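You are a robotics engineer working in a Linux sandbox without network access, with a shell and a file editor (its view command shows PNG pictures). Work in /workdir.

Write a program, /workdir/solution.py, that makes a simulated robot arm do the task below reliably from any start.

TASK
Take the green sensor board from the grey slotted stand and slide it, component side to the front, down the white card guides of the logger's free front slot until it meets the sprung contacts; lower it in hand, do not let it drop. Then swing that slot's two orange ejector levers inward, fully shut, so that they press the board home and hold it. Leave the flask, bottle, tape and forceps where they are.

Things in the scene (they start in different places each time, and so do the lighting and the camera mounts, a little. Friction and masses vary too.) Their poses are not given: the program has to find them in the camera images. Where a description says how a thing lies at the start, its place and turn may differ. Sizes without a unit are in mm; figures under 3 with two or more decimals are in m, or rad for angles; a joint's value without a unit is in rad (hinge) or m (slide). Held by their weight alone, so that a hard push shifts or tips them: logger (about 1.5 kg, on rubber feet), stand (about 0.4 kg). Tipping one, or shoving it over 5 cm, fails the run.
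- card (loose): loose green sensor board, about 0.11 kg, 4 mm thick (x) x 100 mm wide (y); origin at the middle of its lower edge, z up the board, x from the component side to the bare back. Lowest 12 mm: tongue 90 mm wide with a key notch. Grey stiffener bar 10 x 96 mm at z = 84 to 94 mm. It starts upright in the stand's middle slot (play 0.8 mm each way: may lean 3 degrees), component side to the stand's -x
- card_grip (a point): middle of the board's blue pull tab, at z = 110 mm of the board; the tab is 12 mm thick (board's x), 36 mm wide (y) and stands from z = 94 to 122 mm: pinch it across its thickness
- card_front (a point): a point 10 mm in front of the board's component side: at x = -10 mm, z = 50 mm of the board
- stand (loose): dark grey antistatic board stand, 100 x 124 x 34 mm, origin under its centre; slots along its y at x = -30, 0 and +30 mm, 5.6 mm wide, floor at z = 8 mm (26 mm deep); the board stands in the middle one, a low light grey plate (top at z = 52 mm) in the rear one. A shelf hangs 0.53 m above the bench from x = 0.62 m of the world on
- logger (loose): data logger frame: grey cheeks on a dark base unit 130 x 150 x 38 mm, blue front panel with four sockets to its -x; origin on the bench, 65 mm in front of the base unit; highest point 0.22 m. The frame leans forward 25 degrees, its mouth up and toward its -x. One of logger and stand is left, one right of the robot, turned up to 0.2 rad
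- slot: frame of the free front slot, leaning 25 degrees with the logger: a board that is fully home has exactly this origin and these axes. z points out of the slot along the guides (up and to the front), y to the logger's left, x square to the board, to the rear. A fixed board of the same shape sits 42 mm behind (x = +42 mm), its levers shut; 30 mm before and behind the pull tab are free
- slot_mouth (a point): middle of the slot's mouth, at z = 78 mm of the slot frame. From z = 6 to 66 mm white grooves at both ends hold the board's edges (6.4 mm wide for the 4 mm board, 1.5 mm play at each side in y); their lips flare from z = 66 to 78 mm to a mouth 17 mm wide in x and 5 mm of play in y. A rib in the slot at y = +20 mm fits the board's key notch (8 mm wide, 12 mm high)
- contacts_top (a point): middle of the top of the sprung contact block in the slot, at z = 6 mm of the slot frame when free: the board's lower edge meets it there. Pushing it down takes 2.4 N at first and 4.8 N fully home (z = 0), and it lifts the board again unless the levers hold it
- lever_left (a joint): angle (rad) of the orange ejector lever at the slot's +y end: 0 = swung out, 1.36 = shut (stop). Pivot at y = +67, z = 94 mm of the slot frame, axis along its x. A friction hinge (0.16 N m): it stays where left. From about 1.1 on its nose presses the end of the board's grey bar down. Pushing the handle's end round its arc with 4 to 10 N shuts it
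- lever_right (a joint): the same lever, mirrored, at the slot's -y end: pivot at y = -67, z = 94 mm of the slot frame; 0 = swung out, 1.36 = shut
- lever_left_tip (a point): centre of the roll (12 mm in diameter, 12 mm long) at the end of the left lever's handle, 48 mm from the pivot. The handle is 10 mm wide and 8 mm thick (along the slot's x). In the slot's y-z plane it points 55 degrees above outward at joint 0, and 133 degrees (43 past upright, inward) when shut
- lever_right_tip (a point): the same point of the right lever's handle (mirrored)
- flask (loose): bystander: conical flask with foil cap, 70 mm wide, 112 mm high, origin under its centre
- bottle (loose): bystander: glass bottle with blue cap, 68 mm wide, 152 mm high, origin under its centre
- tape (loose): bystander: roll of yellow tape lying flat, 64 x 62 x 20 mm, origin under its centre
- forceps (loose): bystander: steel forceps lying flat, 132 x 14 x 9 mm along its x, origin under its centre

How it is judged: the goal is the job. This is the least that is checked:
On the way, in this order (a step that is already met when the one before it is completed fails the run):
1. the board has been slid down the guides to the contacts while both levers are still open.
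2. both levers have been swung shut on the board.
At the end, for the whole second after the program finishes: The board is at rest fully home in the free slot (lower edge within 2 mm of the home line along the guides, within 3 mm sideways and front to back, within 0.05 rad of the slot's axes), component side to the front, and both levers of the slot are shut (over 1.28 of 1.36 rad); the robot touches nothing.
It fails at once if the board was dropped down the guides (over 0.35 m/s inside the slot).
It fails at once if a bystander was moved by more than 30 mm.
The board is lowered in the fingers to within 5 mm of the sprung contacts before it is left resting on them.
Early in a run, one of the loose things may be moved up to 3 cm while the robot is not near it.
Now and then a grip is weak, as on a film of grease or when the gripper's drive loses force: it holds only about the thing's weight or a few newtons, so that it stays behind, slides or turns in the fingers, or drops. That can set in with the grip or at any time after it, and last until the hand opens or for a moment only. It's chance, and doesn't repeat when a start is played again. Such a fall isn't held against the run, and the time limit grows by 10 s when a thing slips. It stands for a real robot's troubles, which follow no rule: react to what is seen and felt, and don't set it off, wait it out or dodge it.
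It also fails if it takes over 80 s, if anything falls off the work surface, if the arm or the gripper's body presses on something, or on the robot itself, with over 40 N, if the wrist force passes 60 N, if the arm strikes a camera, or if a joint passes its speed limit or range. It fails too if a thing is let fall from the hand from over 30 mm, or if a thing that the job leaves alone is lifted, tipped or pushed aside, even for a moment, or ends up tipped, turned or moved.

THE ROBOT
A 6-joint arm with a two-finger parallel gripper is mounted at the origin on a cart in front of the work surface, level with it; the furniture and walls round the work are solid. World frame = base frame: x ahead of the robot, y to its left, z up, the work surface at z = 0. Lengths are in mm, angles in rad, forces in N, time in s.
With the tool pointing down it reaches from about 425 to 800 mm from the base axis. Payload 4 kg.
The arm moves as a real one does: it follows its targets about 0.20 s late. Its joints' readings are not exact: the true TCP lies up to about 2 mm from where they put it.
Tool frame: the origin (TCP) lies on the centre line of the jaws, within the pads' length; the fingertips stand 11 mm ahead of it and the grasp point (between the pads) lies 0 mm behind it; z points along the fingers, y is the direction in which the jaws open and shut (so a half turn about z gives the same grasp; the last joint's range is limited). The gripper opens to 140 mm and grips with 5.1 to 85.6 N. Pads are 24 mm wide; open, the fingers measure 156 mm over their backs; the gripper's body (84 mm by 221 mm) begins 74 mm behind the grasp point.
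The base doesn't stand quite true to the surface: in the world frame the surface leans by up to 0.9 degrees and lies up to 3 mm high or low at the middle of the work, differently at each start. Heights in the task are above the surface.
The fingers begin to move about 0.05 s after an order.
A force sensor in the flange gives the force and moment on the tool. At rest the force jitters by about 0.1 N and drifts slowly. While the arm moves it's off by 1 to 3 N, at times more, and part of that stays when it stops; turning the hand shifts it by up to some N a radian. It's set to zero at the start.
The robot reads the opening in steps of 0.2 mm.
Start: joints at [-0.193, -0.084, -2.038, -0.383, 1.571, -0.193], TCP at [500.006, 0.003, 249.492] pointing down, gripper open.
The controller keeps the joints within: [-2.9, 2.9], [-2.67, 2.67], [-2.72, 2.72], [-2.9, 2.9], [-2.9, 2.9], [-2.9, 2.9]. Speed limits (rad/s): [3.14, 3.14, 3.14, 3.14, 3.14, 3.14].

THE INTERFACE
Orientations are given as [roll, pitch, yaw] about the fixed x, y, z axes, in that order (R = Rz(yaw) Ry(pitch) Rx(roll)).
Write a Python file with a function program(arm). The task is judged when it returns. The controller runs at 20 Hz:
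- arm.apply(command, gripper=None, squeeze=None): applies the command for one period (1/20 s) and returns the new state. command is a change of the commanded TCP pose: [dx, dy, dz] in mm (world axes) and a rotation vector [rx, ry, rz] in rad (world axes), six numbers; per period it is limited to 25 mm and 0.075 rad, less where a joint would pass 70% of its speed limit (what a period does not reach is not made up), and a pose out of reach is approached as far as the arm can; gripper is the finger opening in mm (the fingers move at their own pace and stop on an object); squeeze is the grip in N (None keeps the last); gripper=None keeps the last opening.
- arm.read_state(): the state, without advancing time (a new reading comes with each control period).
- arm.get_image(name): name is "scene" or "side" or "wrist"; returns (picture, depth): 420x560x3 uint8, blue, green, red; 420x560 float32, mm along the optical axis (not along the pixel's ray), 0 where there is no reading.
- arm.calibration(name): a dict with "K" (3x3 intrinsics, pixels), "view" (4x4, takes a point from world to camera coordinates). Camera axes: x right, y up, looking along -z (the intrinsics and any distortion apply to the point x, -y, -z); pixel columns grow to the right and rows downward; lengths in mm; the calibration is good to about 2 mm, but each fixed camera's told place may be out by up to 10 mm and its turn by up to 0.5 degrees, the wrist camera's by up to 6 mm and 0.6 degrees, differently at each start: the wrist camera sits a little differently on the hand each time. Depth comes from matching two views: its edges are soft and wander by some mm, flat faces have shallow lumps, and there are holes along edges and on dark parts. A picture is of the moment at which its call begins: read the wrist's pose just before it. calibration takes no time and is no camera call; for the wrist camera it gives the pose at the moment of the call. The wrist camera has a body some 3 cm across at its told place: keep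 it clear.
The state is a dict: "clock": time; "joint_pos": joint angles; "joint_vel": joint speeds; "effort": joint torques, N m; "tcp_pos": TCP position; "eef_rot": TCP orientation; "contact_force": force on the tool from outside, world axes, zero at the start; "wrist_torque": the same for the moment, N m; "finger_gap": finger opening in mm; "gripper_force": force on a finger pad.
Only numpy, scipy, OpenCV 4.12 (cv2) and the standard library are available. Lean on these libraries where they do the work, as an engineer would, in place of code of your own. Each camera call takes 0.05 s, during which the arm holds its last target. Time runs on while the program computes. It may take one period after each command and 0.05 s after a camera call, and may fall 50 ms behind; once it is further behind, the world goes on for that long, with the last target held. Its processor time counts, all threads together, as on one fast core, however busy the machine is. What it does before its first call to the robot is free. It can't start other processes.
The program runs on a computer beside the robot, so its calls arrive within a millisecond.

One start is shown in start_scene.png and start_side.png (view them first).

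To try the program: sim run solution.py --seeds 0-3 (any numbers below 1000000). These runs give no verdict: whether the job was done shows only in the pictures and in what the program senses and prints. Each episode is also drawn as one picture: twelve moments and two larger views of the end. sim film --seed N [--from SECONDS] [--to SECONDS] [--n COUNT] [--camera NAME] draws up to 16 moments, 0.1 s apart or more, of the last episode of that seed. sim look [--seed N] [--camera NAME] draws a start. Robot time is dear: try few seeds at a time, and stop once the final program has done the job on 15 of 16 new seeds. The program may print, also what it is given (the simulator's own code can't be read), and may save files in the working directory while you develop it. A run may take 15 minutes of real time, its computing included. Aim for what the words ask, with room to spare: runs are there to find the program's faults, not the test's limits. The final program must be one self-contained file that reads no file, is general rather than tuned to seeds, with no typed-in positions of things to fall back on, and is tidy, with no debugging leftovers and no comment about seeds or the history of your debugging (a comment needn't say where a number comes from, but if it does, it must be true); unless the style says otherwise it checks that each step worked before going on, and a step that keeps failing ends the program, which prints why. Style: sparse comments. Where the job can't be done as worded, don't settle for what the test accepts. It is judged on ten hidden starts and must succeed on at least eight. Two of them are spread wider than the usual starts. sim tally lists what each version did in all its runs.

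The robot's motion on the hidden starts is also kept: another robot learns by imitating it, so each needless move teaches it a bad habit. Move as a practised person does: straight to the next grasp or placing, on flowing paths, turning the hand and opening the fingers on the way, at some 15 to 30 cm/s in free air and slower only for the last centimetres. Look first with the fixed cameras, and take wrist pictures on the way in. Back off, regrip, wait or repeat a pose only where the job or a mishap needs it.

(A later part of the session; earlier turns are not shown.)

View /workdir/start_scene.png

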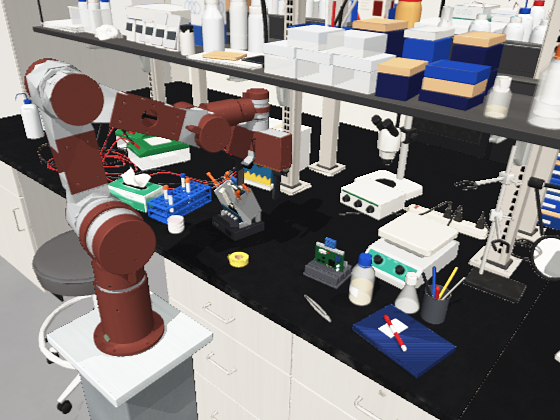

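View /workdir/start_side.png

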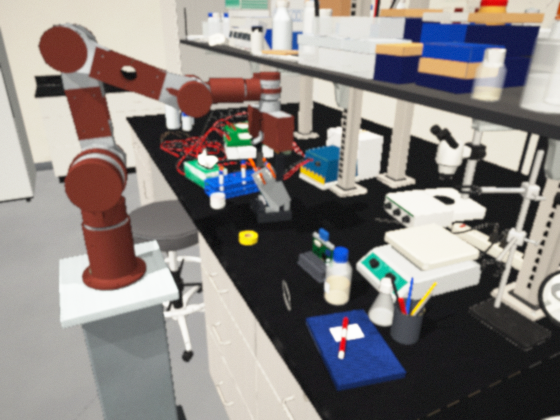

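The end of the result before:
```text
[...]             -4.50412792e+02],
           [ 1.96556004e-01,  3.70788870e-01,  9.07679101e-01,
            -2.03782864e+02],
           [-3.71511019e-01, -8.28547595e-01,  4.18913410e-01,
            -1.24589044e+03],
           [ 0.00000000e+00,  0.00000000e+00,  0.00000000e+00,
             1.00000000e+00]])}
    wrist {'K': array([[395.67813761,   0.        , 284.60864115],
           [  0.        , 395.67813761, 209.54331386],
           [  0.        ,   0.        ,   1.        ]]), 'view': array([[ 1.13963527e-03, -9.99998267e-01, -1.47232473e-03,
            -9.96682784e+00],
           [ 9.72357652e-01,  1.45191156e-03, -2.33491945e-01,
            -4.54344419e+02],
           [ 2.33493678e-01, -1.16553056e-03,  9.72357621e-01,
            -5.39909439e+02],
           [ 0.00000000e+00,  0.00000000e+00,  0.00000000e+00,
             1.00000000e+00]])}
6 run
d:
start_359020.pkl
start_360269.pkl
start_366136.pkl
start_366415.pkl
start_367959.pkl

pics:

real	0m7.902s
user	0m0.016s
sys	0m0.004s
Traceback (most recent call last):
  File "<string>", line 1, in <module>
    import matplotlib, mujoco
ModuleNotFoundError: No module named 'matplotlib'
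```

```bash
cd /workdir; cat > v.py <<'E'
import pickle,glob,cv2,numpy as np
from scipy.spatial.transform import Rotation as Ro
np.set_printoptions(precision=3,suppress=True)
rows=[]
for f in sorted(glob.glob('d/start*'))[:4]:
    o=pickle.load(open(f,'rb'))
    rows.append(np.hstack([o[n][0] for n in ('scene','side','wrist')]))
    T=np.eye(4);T[:3,:3]=Ro.from_euler('xyz',o['s']['eef_rot']).as_matrix();T[:3,3]=o['s']['tcp_pos']
    print(np.linalg.inv(T)@np.linalg.inv(o['wrist'][2]['view']))
    for n in ('scene','side'): print(np.linalg.inv(o[n][2]['view'])[:3,3])
cv2.imwrite('a.png',np.vstack(rows))
cv2.imwrite('b.png',np.hstack([cv2.applyColorMap(np.uint8(np.clip(o[n][1]/s*255,0,255)),cv2.COLORMAP_TURBO) for n,s in (('scene',2500),('side',2500),('wrist',600))]))
E
python3 v.py; sim look --seed 1; ls pics
```

View /workdir/a.png

View /workdir/b.png

```text
[[   0.001    0.973    0.229   68.238]
 [   1.      -0.001    0.      10.115]
 [   0.       0.229   -0.973 -170.86 ]
 [   0.       0.       0.       1.   ]]
[-490.325 -901.77   854.317]
[  -14.11  -1145.691   695.583]
[[   0.001    0.973    0.229   68.237]
 [   1.      -0.001    0.      10.119]
 [   0.       0.229   -0.973 -170.87 ]
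 [   0.       0.       0.       1.   ]]
[-507.337 -909.107  854.462]
[  -51.759 -1132.362   700.343]
[[   0.001    0.973    0.229   68.233]
 [   1.      -0.001    0.      10.105]
 [   0.       0.229   -0.973 -170.877]
 [   0.       0.       0.       1.   ]]
[-480.486 -893.401  903.967]
[  -27.798 -1124.226   733.251]
[[   0.001    0.973    0.229   68.228]
 [   1.      -0.001    0.      10.115]
 [   0.       0.229   -0.973 -170.821]
 [   0.       0.       0.       1.   ]]
[-507.604 -926.95   858.514]
[  -18.751 -1136.038   704.842]
picture: /workdir/pics/look_1.png
look_1.png
```

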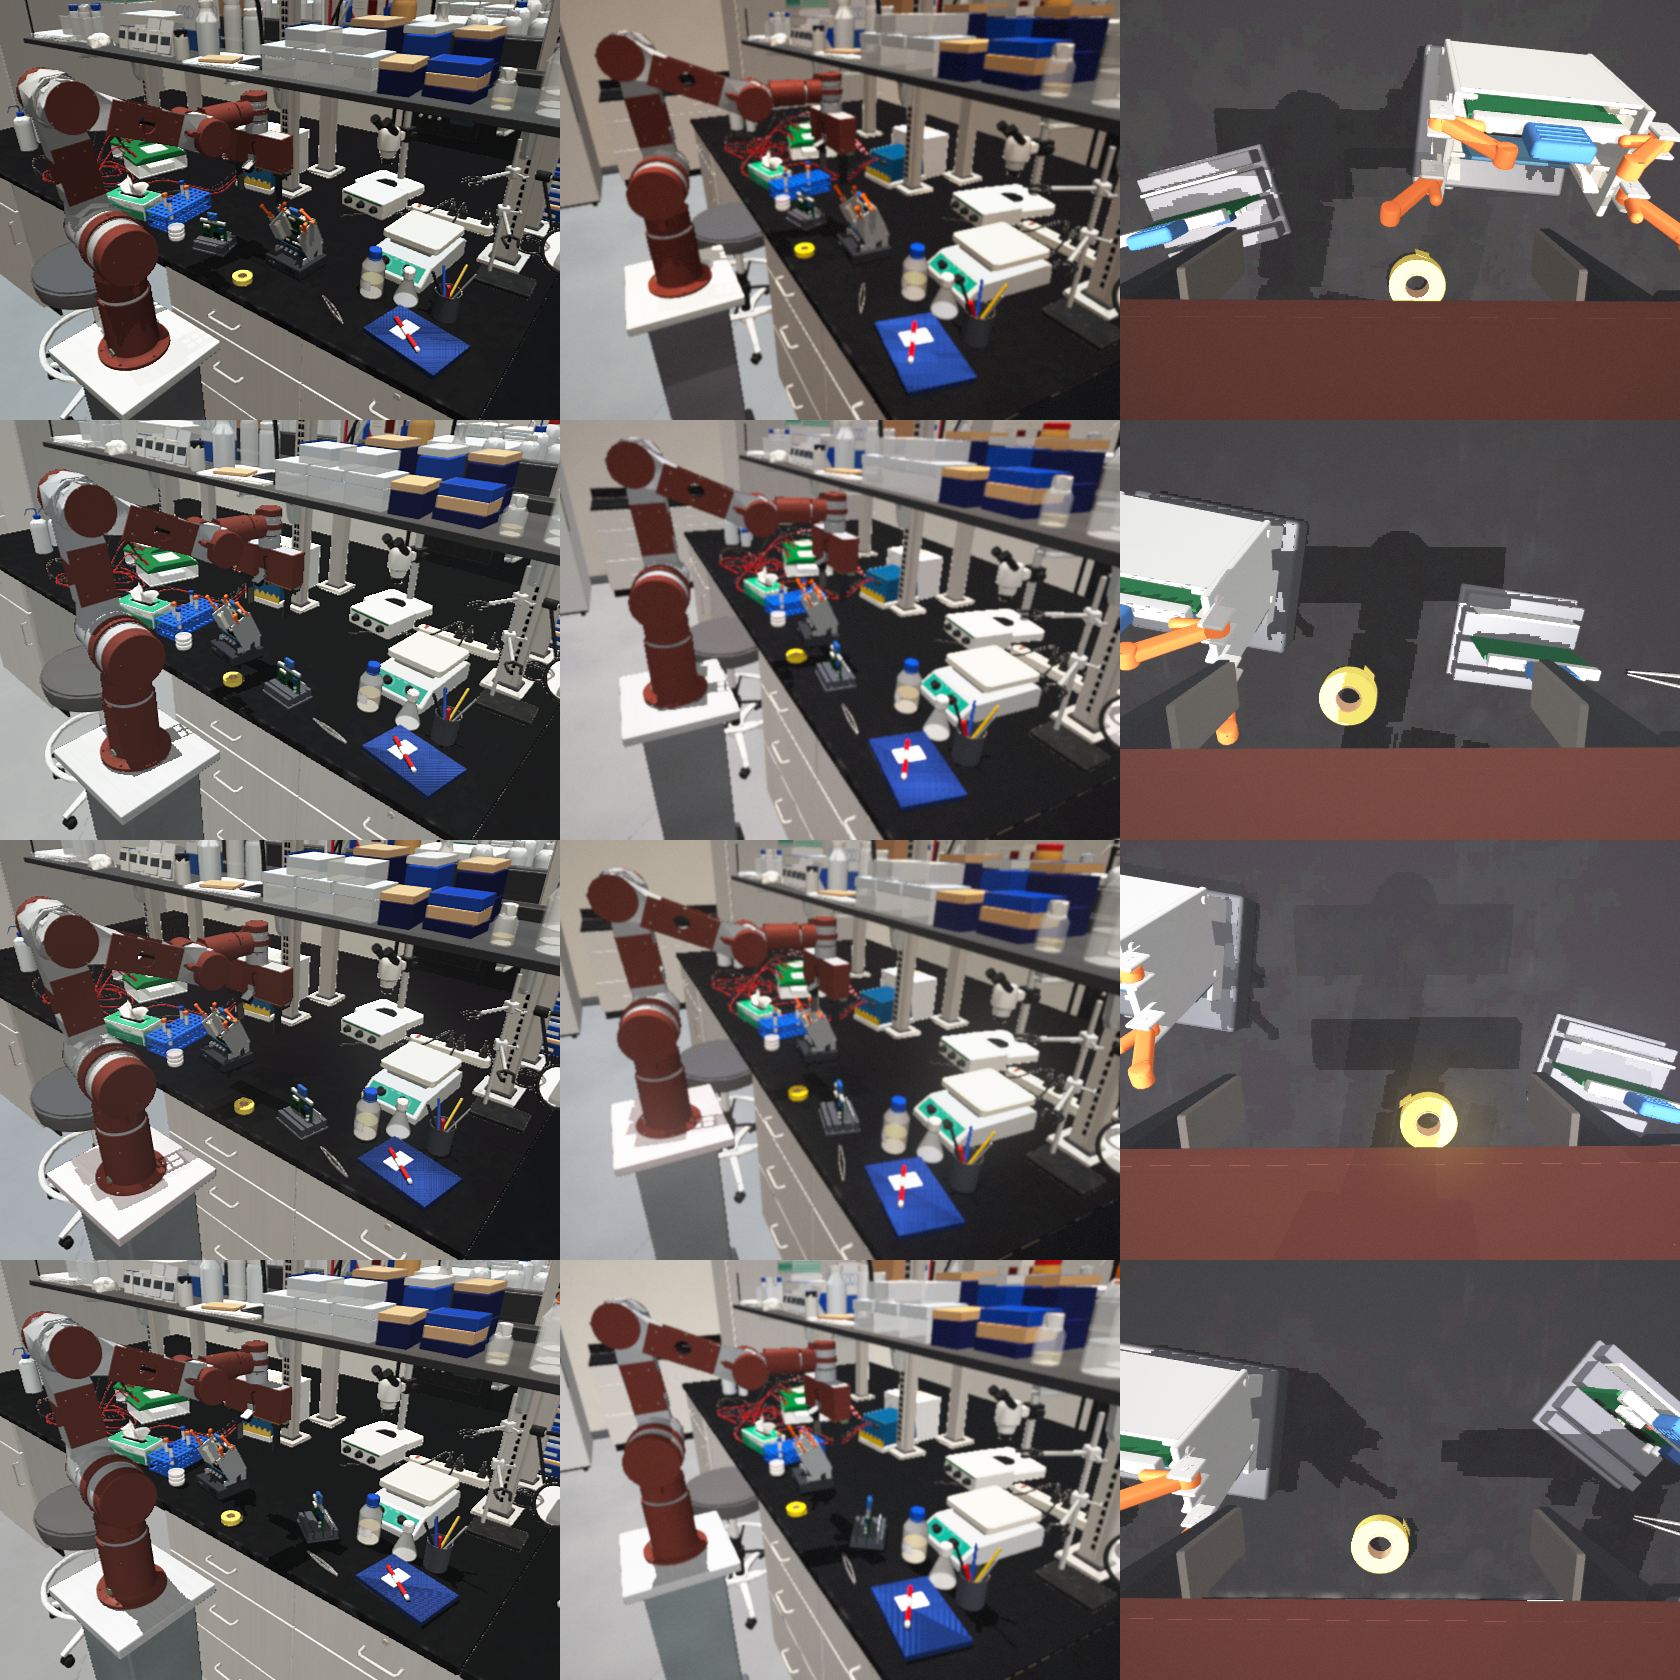

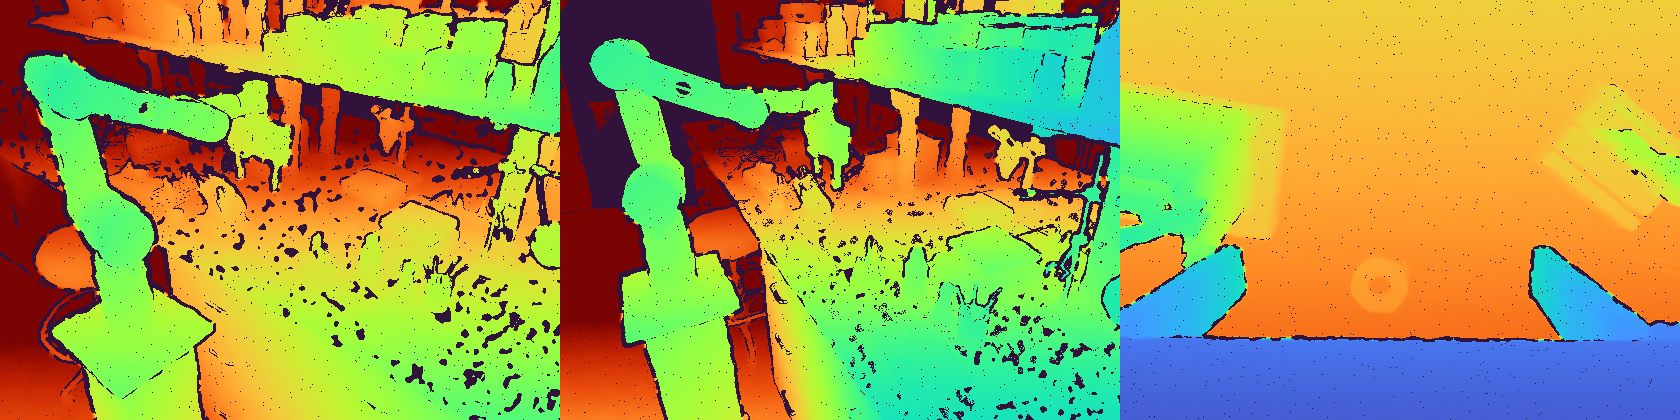

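```bash
cd /workdir; cat > u.py <<'E'
import pickle,glob,cv2,numpy as np
from scipy.spatial.transform import Rotation as Ro
np.set_printoptions(precision=2,suppress=True,linewidth=170)
def cloud(d,c):
    K=c['K'];v,u=np.mgrid[:420,:560]
    P=np.dstack([(u-K[0,2])/K[0,0]*d,-(v-K[1,2])/K[1,1]*d,-d])
    T=np.linalg.inv(c['view']); return P@T[:3,:3].T+T[:3,3]
def ortho(P,C,a,b,ra,rb,s,depth,r=1):
    im=np.full((int((rb[1]-rb[0])*s),int((ra[1]-ra[0])*s),3),(90,40,70),np.uint8)
    o=np.argsort(depth);P=P[o];C=C[o]
    u=((P[:,a]-ra[0])*s).astype(int);v=((rb[1]-P[:,b])*s).astype(int)
    k=(u>=0)&(v>=0)&(u<im.shape[1]-r)&(v<im.shape[0]-r)
    for i in range(r):
        for j in range(r): im[v[k]+i,u[k]+j]=C[k]
    return im
E
cat > v.py <<'E'
from u import *
rows=[]
for f in sorted(glob.glob('d/start*'))[:4]:
    o=pickle.load(open(f,'rb'));r=[]
    for n in ('scene','side'):
        im,d,c=o[n];P=cloud(d,c);k=(d>0)&(P[...,2]<235)&(P[...,2]>-20)
        r.append(ortho(P[k]*[1,-1,1],im[k],1,0,(-450,450),(330,750),1,P[k][:,2],3))
    rows.append(np.hstack(r))
cv2.imwrite('a.png',np.vstack(rows))
rows=[]
for f in sorted(glob.glob('d/start*'))[:3]:
    o=pickle.load(open(f,'rb'))
    rows.append(np.hstack([cv2.resize(o[n][0][160:290,180:380],None,fx=4,fy=4,interpolation=0) for n in ('scene','side')]))
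cv2.imwrite('b.png',np.vstack(rows))
E
python3 v.py
```

View /workdir/a.png

View /workdir/b.png

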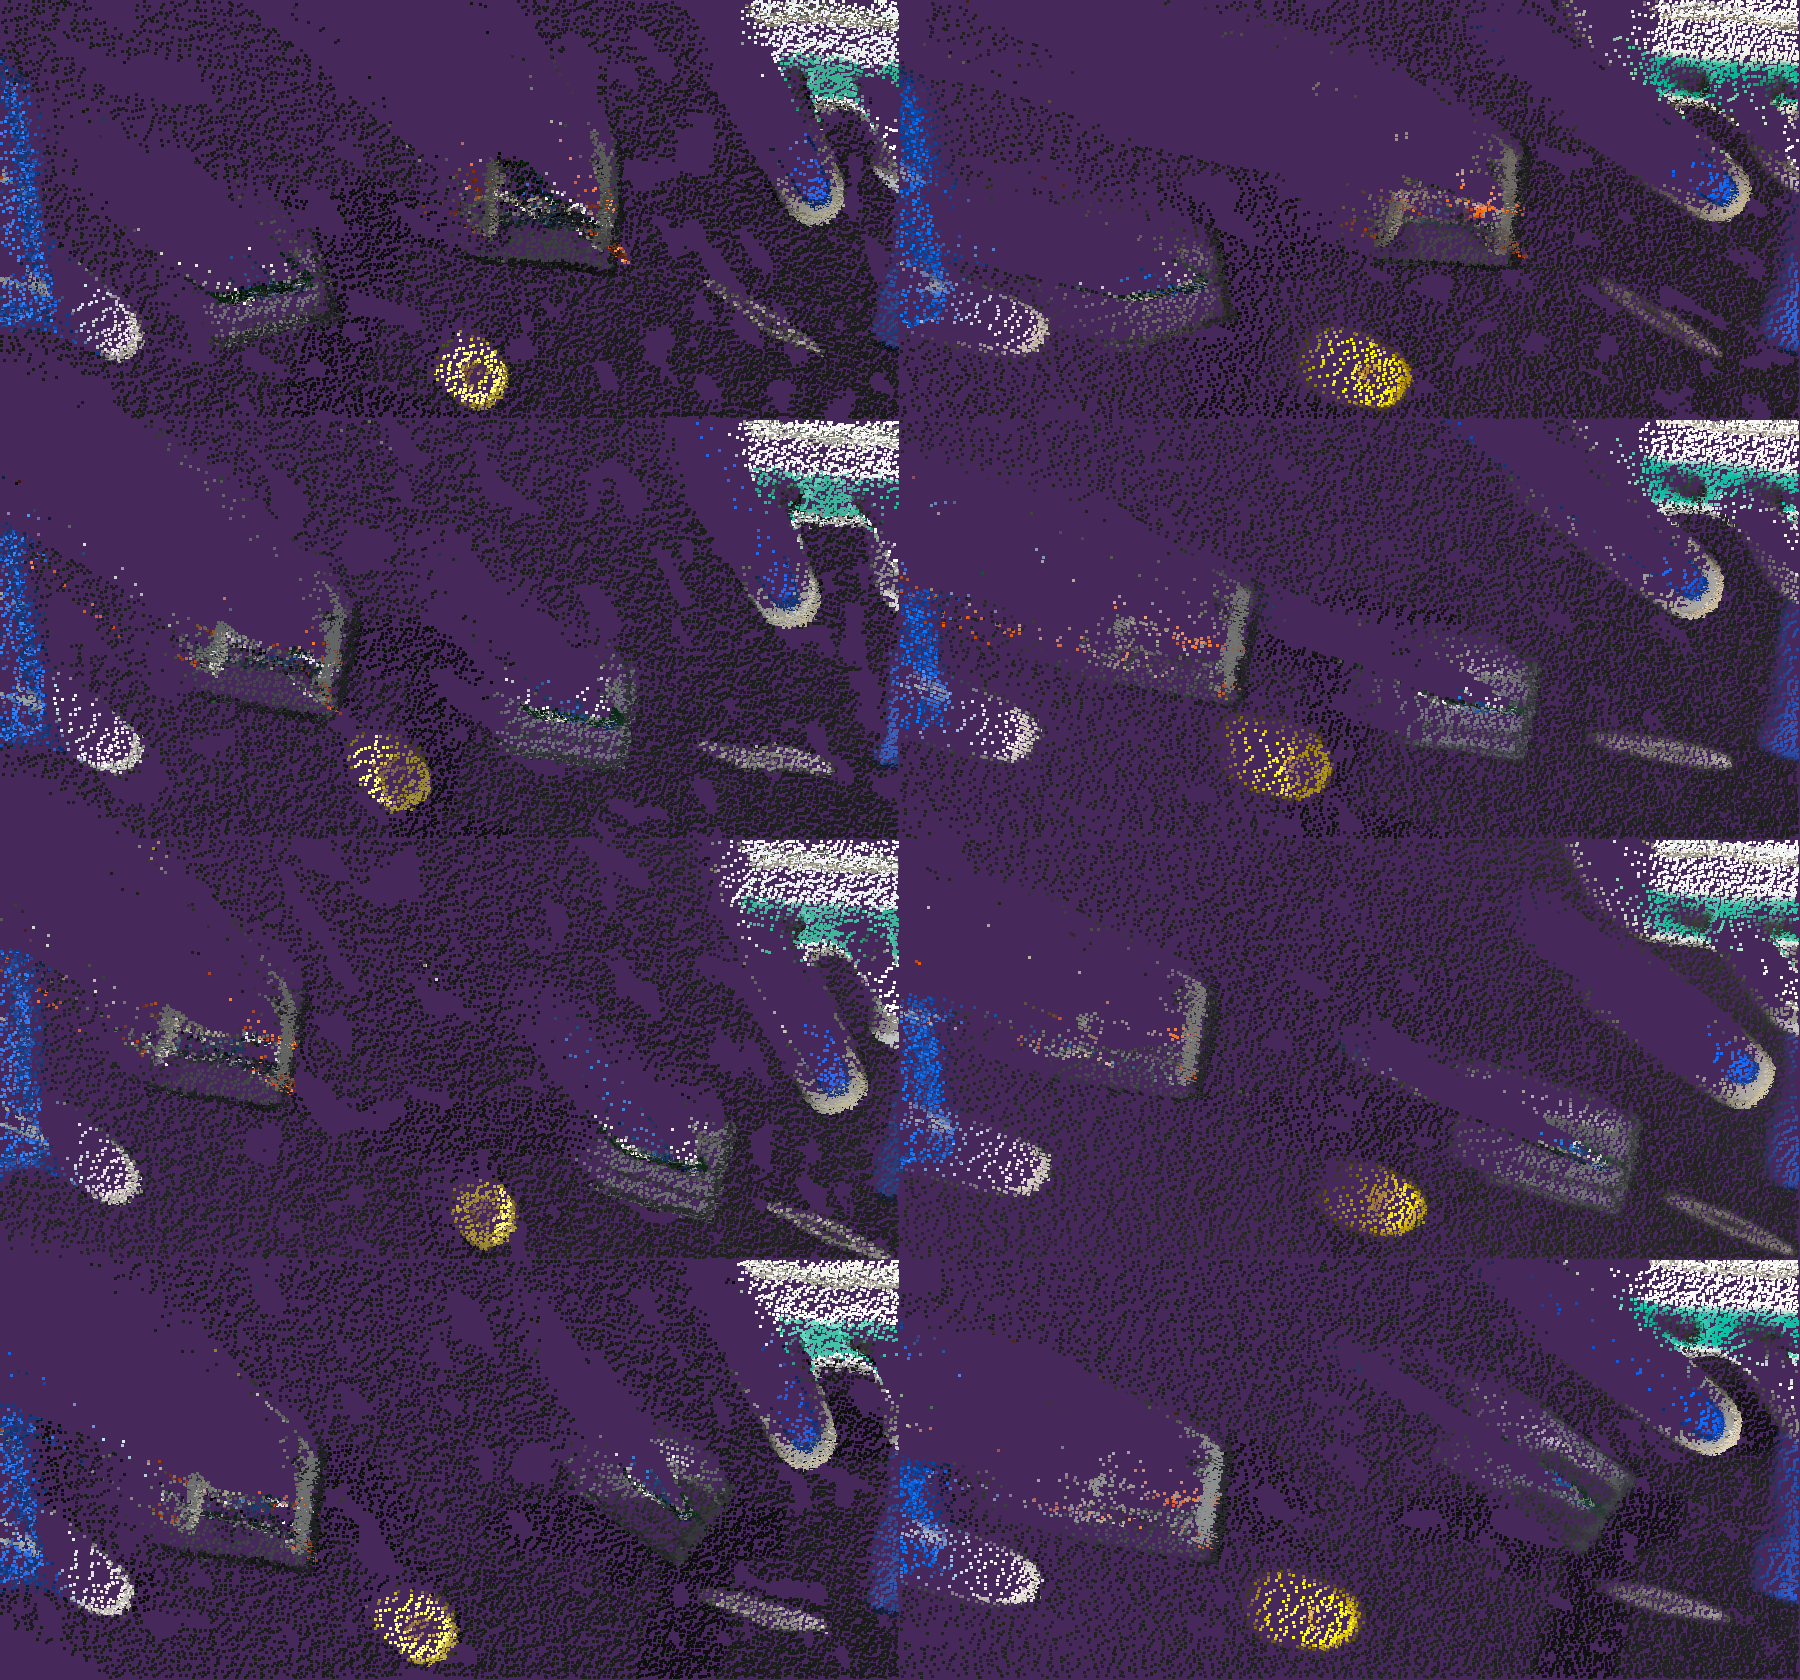

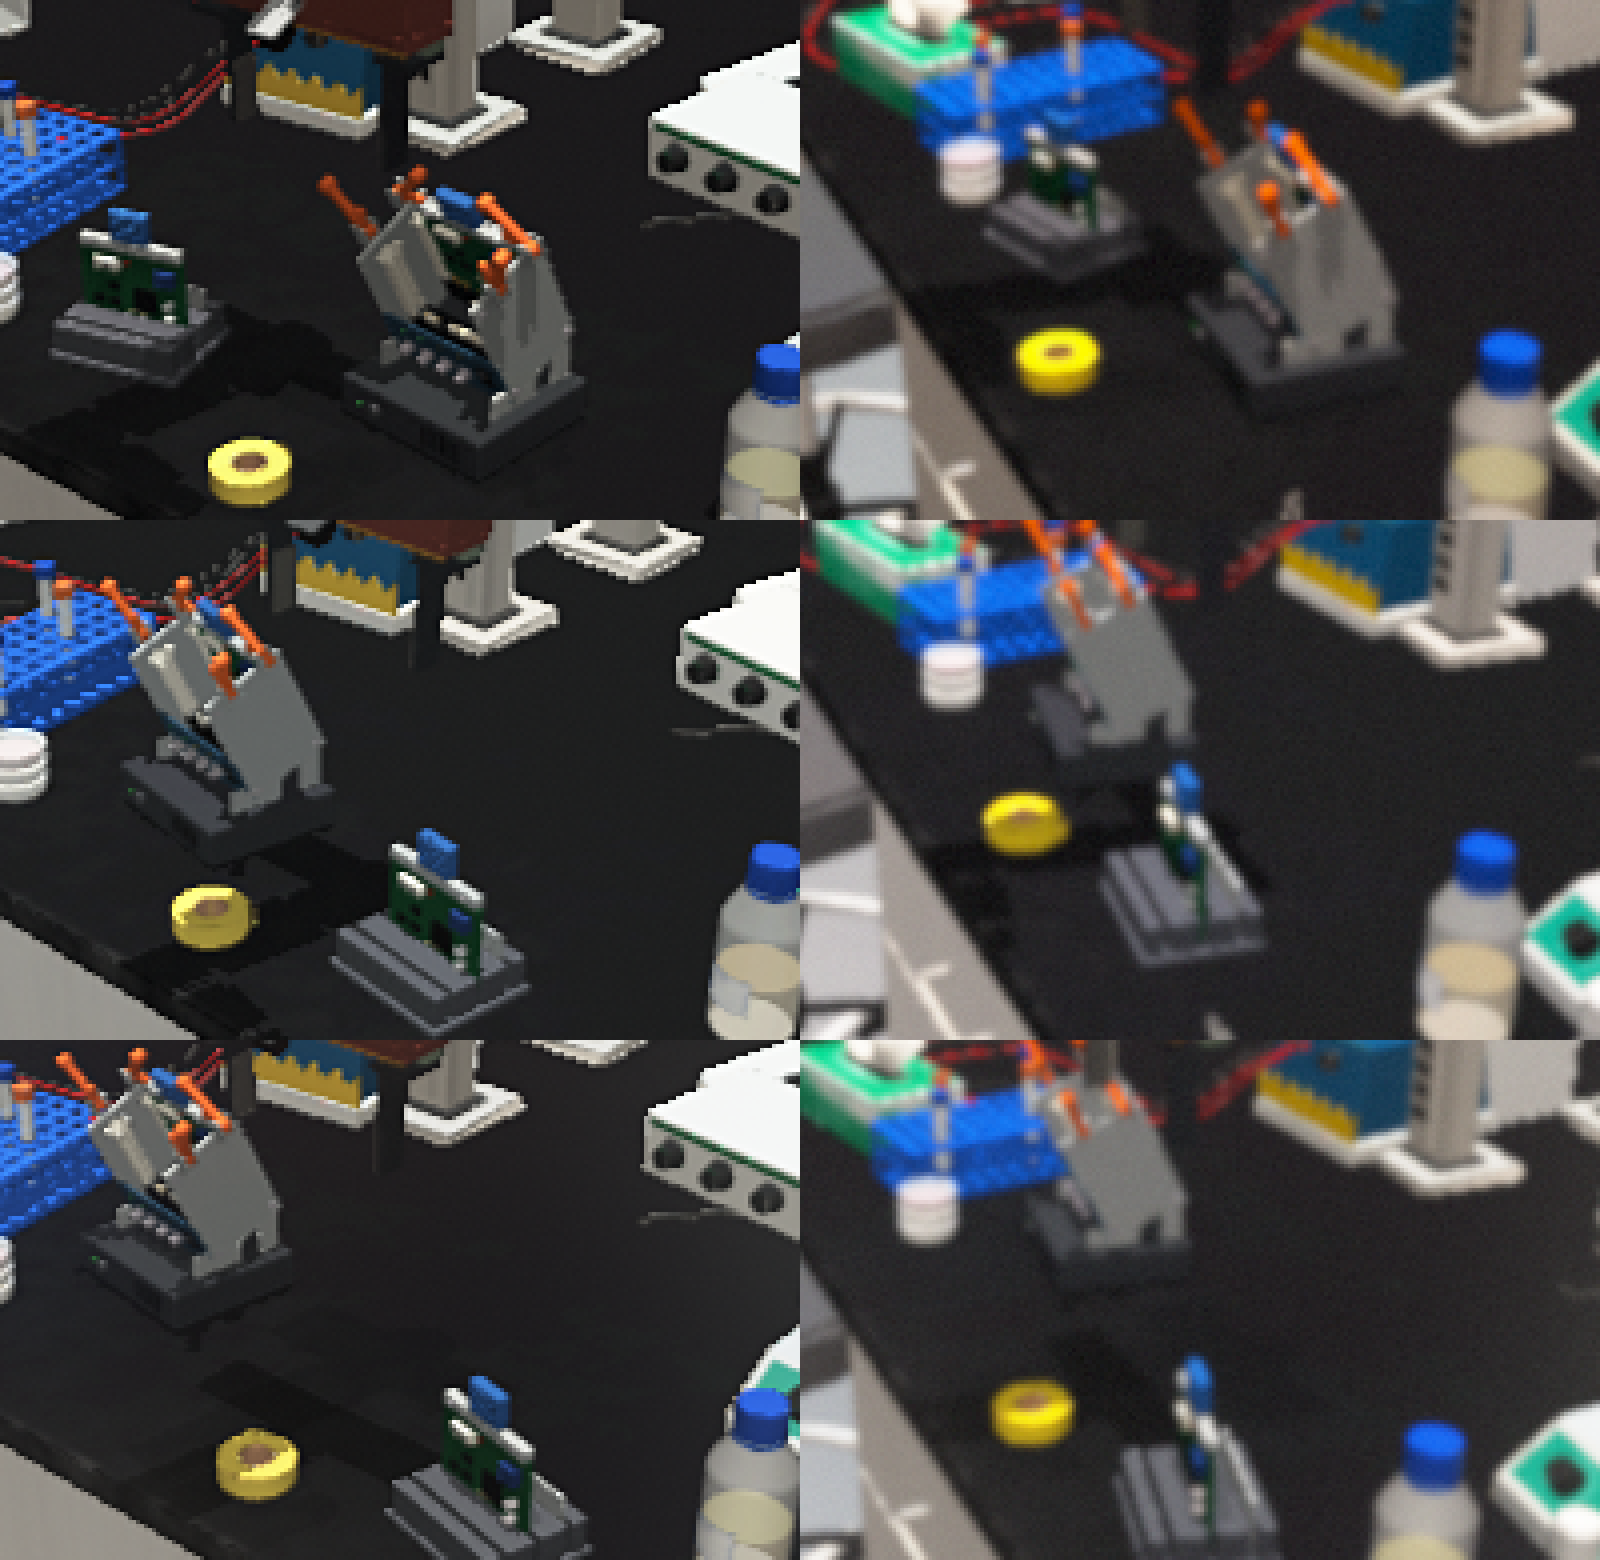

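```bash
cd /workdir; cat > probe2.py <<'E'
import numpy as np, pickle
from scipy.spatial.transform import Rotation as Ro
def program(arm):
    log=[];shots=[]
    p=np.array([500.006,0.003,249.492]);R=Ro.from_euler('xyz',[np.pi,0,0])
    def go(q,Q,n,g=None,hold=14):
        nonlocal p,R
        p0=p.copy();R0=R;w=(Q*R.inv()).as_rotvec();l=0
        for i in range(n+hold):
            t=min(1,(i+1)/n);s=t*t*(3-2*t)
            st=arm.apply(np.r_[(q-p0)*(s-l),w*(s-l)],gripper=g);l=s
            p=p0+(q-p0)*s;R=Ro.from_rotvec(w*s)*R0
            log.append((p.copy(),R.as_matrix(),st))
    def shot():
        s=arm.read_state();c=arm.calibration('wrist');im,d=arm.get_image('wrist');shots.append((im,d,c,s))
        print(round(s['clock'],2),np.round(s['tcp_pos']-p,2),np.round((Ro.from_euler('xyz',s['eef_rot'])*R.inv()).as_rotvec(),4),np.round(s['joint_pos'],2),np.round(s['contact_force'],2),s['finger_gap'])
    def O(yaw,tilt,side): return Ro.from_euler('z',yaw)*Ro.from_euler('y',-tilt)*Ro.from_euler('xyz',[np.pi,0,side*np.pi/2])
    A=np.array
    go(p.copy(),R,1,hold=5);shot()
    go(A([470,-80,245]),O(-.12,0,.5),20,90);shot()
    go(A([452,-125,220]),O(-.12,0,1),20,50);shot()
    go(A([452,-125,165]),O(-.12,0,1),15,40);shot()
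    go(A([440,-60,300]),O(-.12,.1,1),20,12);shot()
    go(A([410,70,310]),O(-.15,.3,1),20,12);shot()
    go(A([410,140,300]),O(-.15,.436,1),20,12);shot()
    go(A([430,195,280]),O(-.15,.436,1),20,12);shot()
    go(A([450,192,240]),O(-.15,.436,1),20,40);shot()
    pickle.dump((log,shots),open('d/p2.pkl','wb'))
E
sim run probe2.py --seeds 3; cat > v.py <<'E'
from u import *
log,sh=pickle.load(open('d/p2.pkl','rb'))
cv2.imwrite('a.png',np.vstack([np.hstack([s[0] for s in sh[i:i+3]]) for i in (0,3,6)]))
for p,R,s in log[70:140:2]: print(round(s['clock'],2),p,s['tcp_pos']-p,s['contact_force'],s['finger_gap'])
E
python3 v.py
```

View /workdir/a.png

```text
seed 3: ran (15.4 s)
  peaks (forces smoothed over 0.04 s; joint_speed as a share of its limit): {'wrist_N': 1.01, 'joint_speed': 0.4}
  printed:
    0.3 [-1.4   0.28 -3.4 ] [ 0.0019  0.0093 -0.    ] [-0.19 -0.08 -2.04 -0.38  1.57 -0.19] [-0.22  0.04 -0.1 ] 140.392
    2.05 [ 0.    0.13 -0.05] [0.0002 0.0002 0.0001] [-0.37 -0.16 -2.12 -0.39  1.57 -1.04] [-0.75  0.09 -0.46] 89.976
    3.8 [0.05 0.07 0.07] [ 0.     -0.0002 -0.    ] [-0.48 -0.14 -2.19 -0.48  1.57 -1.93] [-1.77 -0.14 -0.42] 50.048
    5.3 [ 0.06 -0.09  0.16] [-0.0001 -0.0003 -0.0001] [-0.48 -0.02 -2.3  -0.7   1.57 -1.93] [-1.79  0.03 -0.54] 39.928
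    7.05 [-0.07 -0.07 -0.27] [ 0.0001  0.0005 -0.0002] [-0.37 -0.4  -2.19 -0.31  1.6  -1.82] [-1.84 -0.23 -0.4 ] 11.96
    8.8 [ 0.06 -0.2   0.  ] [ 0.      0.0001 -0.0005] [-0.04 -0.64 -2.45 -0.54  1.54 -1.47] [-1.71 -0.11 -0.83] 11.96
    10.55 [ 0.05 -0.11  0.09] [ 0.0001 -0.0001 -0.0003] [ 0.19 -0.53 -2.56 -0.88  1.43 -1.26] [-1.82 -0.43 -0.9 ] 11.96
    12.3 [ 0.02 -0.07  0.07] [ 0.0001 -0.0001 -0.0002] [ 0.32 -0.27 -2.48 -1.03  1.38 -1.13] [-1.65 -0.33 -1.01] 11.96
    14.05 [0.02 0.03 0.13] [ 0.     -0.0003  0.    ] [ 0.3  -0.07 -2.5  -1.26  1.39 -1.16] [-1.57  0.04 -0.54] 39.928
seed 3 drawn, picture: /workdir/pics/film_7_3.png
1 run
3.65 [ 452. -125.  220.] [0.09 0.1  0.18] [-1.73 -0.36 -0.35] 50.048
3.75 [ 452. -125.  220.] [0.07 0.08 0.1 ] [-1.91  0.15 -0.52] 50.048
3.9 [ 452.  -125.   219.3] [0.02 0.03 0.74] [-1.84 -0.1  -0.31] 50.048
4.0 [ 452.   -125.    214.28] [ 0.18 -0.05  5.58] [-1.66 -0.01  0.01] 41.952000000000005
4.1 [ 452.   -125.    205.74] [ 0.44 -0.18 11.97] [-1.93 -0.2   0.79] 40.296
4.2 [ 452.   -125.    195.25] [ 0.37 -0.14 16.61] [-0.88 -0.06  0.25] 40.112
4.3 [ 452.   -125.    184.36] [ 0.22 -0.1  18.85] [-1.35 -0.24  0.26] 39.928
4.4 [ 452.   -125.    174.65] [ 0.15 -0.08 18.59] [-1.49 -0.35  0.17] 39.928
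4.5 [ 452.   -125.    167.67] [-0.01 -0.02 15.4 ] [-1.97 -0.17 -0.41] 39.928
4.6 [ 452. -125.  165.] [-0.26  0.06  9.21] [-1.47 -0.09 -0.2 ] 39.928
4.7 [ 452. -125.  165.] [-0.49  0.17  3.35] [-1.79 -0.02 -0.41] 39.928
4.8 [ 452. -125.  165.] [-0.12 -0.01  1.4 ] [-1.86 -0.05 -0.67] 39.928
4.9 [ 452. -125.  165.] [ 0.2  -0.16  0.96] [-2.11  0.05 -0.1 ] 39.928
5.0 [ 452. -125.  165.] [ 0.21 -0.15  0.64] [-2.12 -0.01 -0.59] 39.928
5.1 [ 452. -125.  165.] [ 0.16 -0.11  0.42] [-1.63 -0.18 -0.22] 39.928
5.2 [ 452. -125.  165.] [ 0.1  -0.1   0.27] [-1.67 -0.13 -0.53] 39.928
5.3 [ 452. -125.  165.] [ 0.06 -0.09  0.16] [-1.79  0.03 -0.54] 39.928
5.45 [ 451.66 -123.18  168.78] [ 0.35 -1.88 -3.7 ] [-1.57  0.06 -0.31] 35.144
5.55 [ 450.75 -118.24  179.04] [  0.6   -6.37 -13.15] [-1.15 -0.86 -1.55] 17.48
5.65 [ 449.41 -110.96  194.16] [  1.04 -10.62 -22.76] [-0.97 -0.47 -0.91] 12.696000000000002
5.75 [ 447.78 -102.12  212.52] [  1.7  -14.07 -30.45] [-1.14 -0.25 -0.88] 12.144
5.85 [446.  -92.5 232.5] [  2.54 -16.72 -35.35] [-1.75 -0.56 -1.19] 11.96
5.95 [444.22 -82.88 252.48] [  3.11 -17.95 -37.39] [-1.12 -0.36 -0.88] 11.96
6.05 [442.59 -74.04 270.84] [  3.37 -17.67 -36.39] [-2.01 -0.77  0.19] 11.96
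6.15 [441.25 -66.76 285.96] [  3.22 -15.88 -32.34] [-1.89 -0.68 -0.43] 11.96
6.25 [440.34 -61.82 296.22] [  2.67 -12.56 -25.16] [-1.95  0.34  0.04] 11.96
6.35 [440. -60. 300.] [  1.7   -7.69 -14.95] [-2.1   1.06 -0.59] 11.96
6.45 [440. -60. 300.] [ 0.85 -3.34 -5.93] [-1.77 -0.05  0.4 ] 11.96
6.55 [440. -60. 300.] [ 0.12 -1.37 -2.75] [-1.97  0.05 -0.4 ] 11.96
6.65 [440. -60. 300.] [-0.25 -0.6  -1.85] [-1.52  0.2  -0.34] 11.96
6.75 [440. -60. 300.] [-0.24 -0.34 -1.19] [-1.47  0.13 -0.3 ] 11.96
6.85 [440. -60. 300.] [-0.18 -0.21 -0.74] [-2.01 -0.2  -0.66] 11.96
6.95 [440. -60. 300.] [-0.13 -0.13 -0.46] [-2.01 -0.08 -0.74] 11.96
7.05 [440. -60. 300.] [-0.07 -0.07 -0.27] [-1.84 -0.23 -0.4 ] 11.96
7.2 [439.16 -56.36 300.28] [ 0.77 -3.62 -0.41] [-1.79 -0.53 -0.61] 11.96
```

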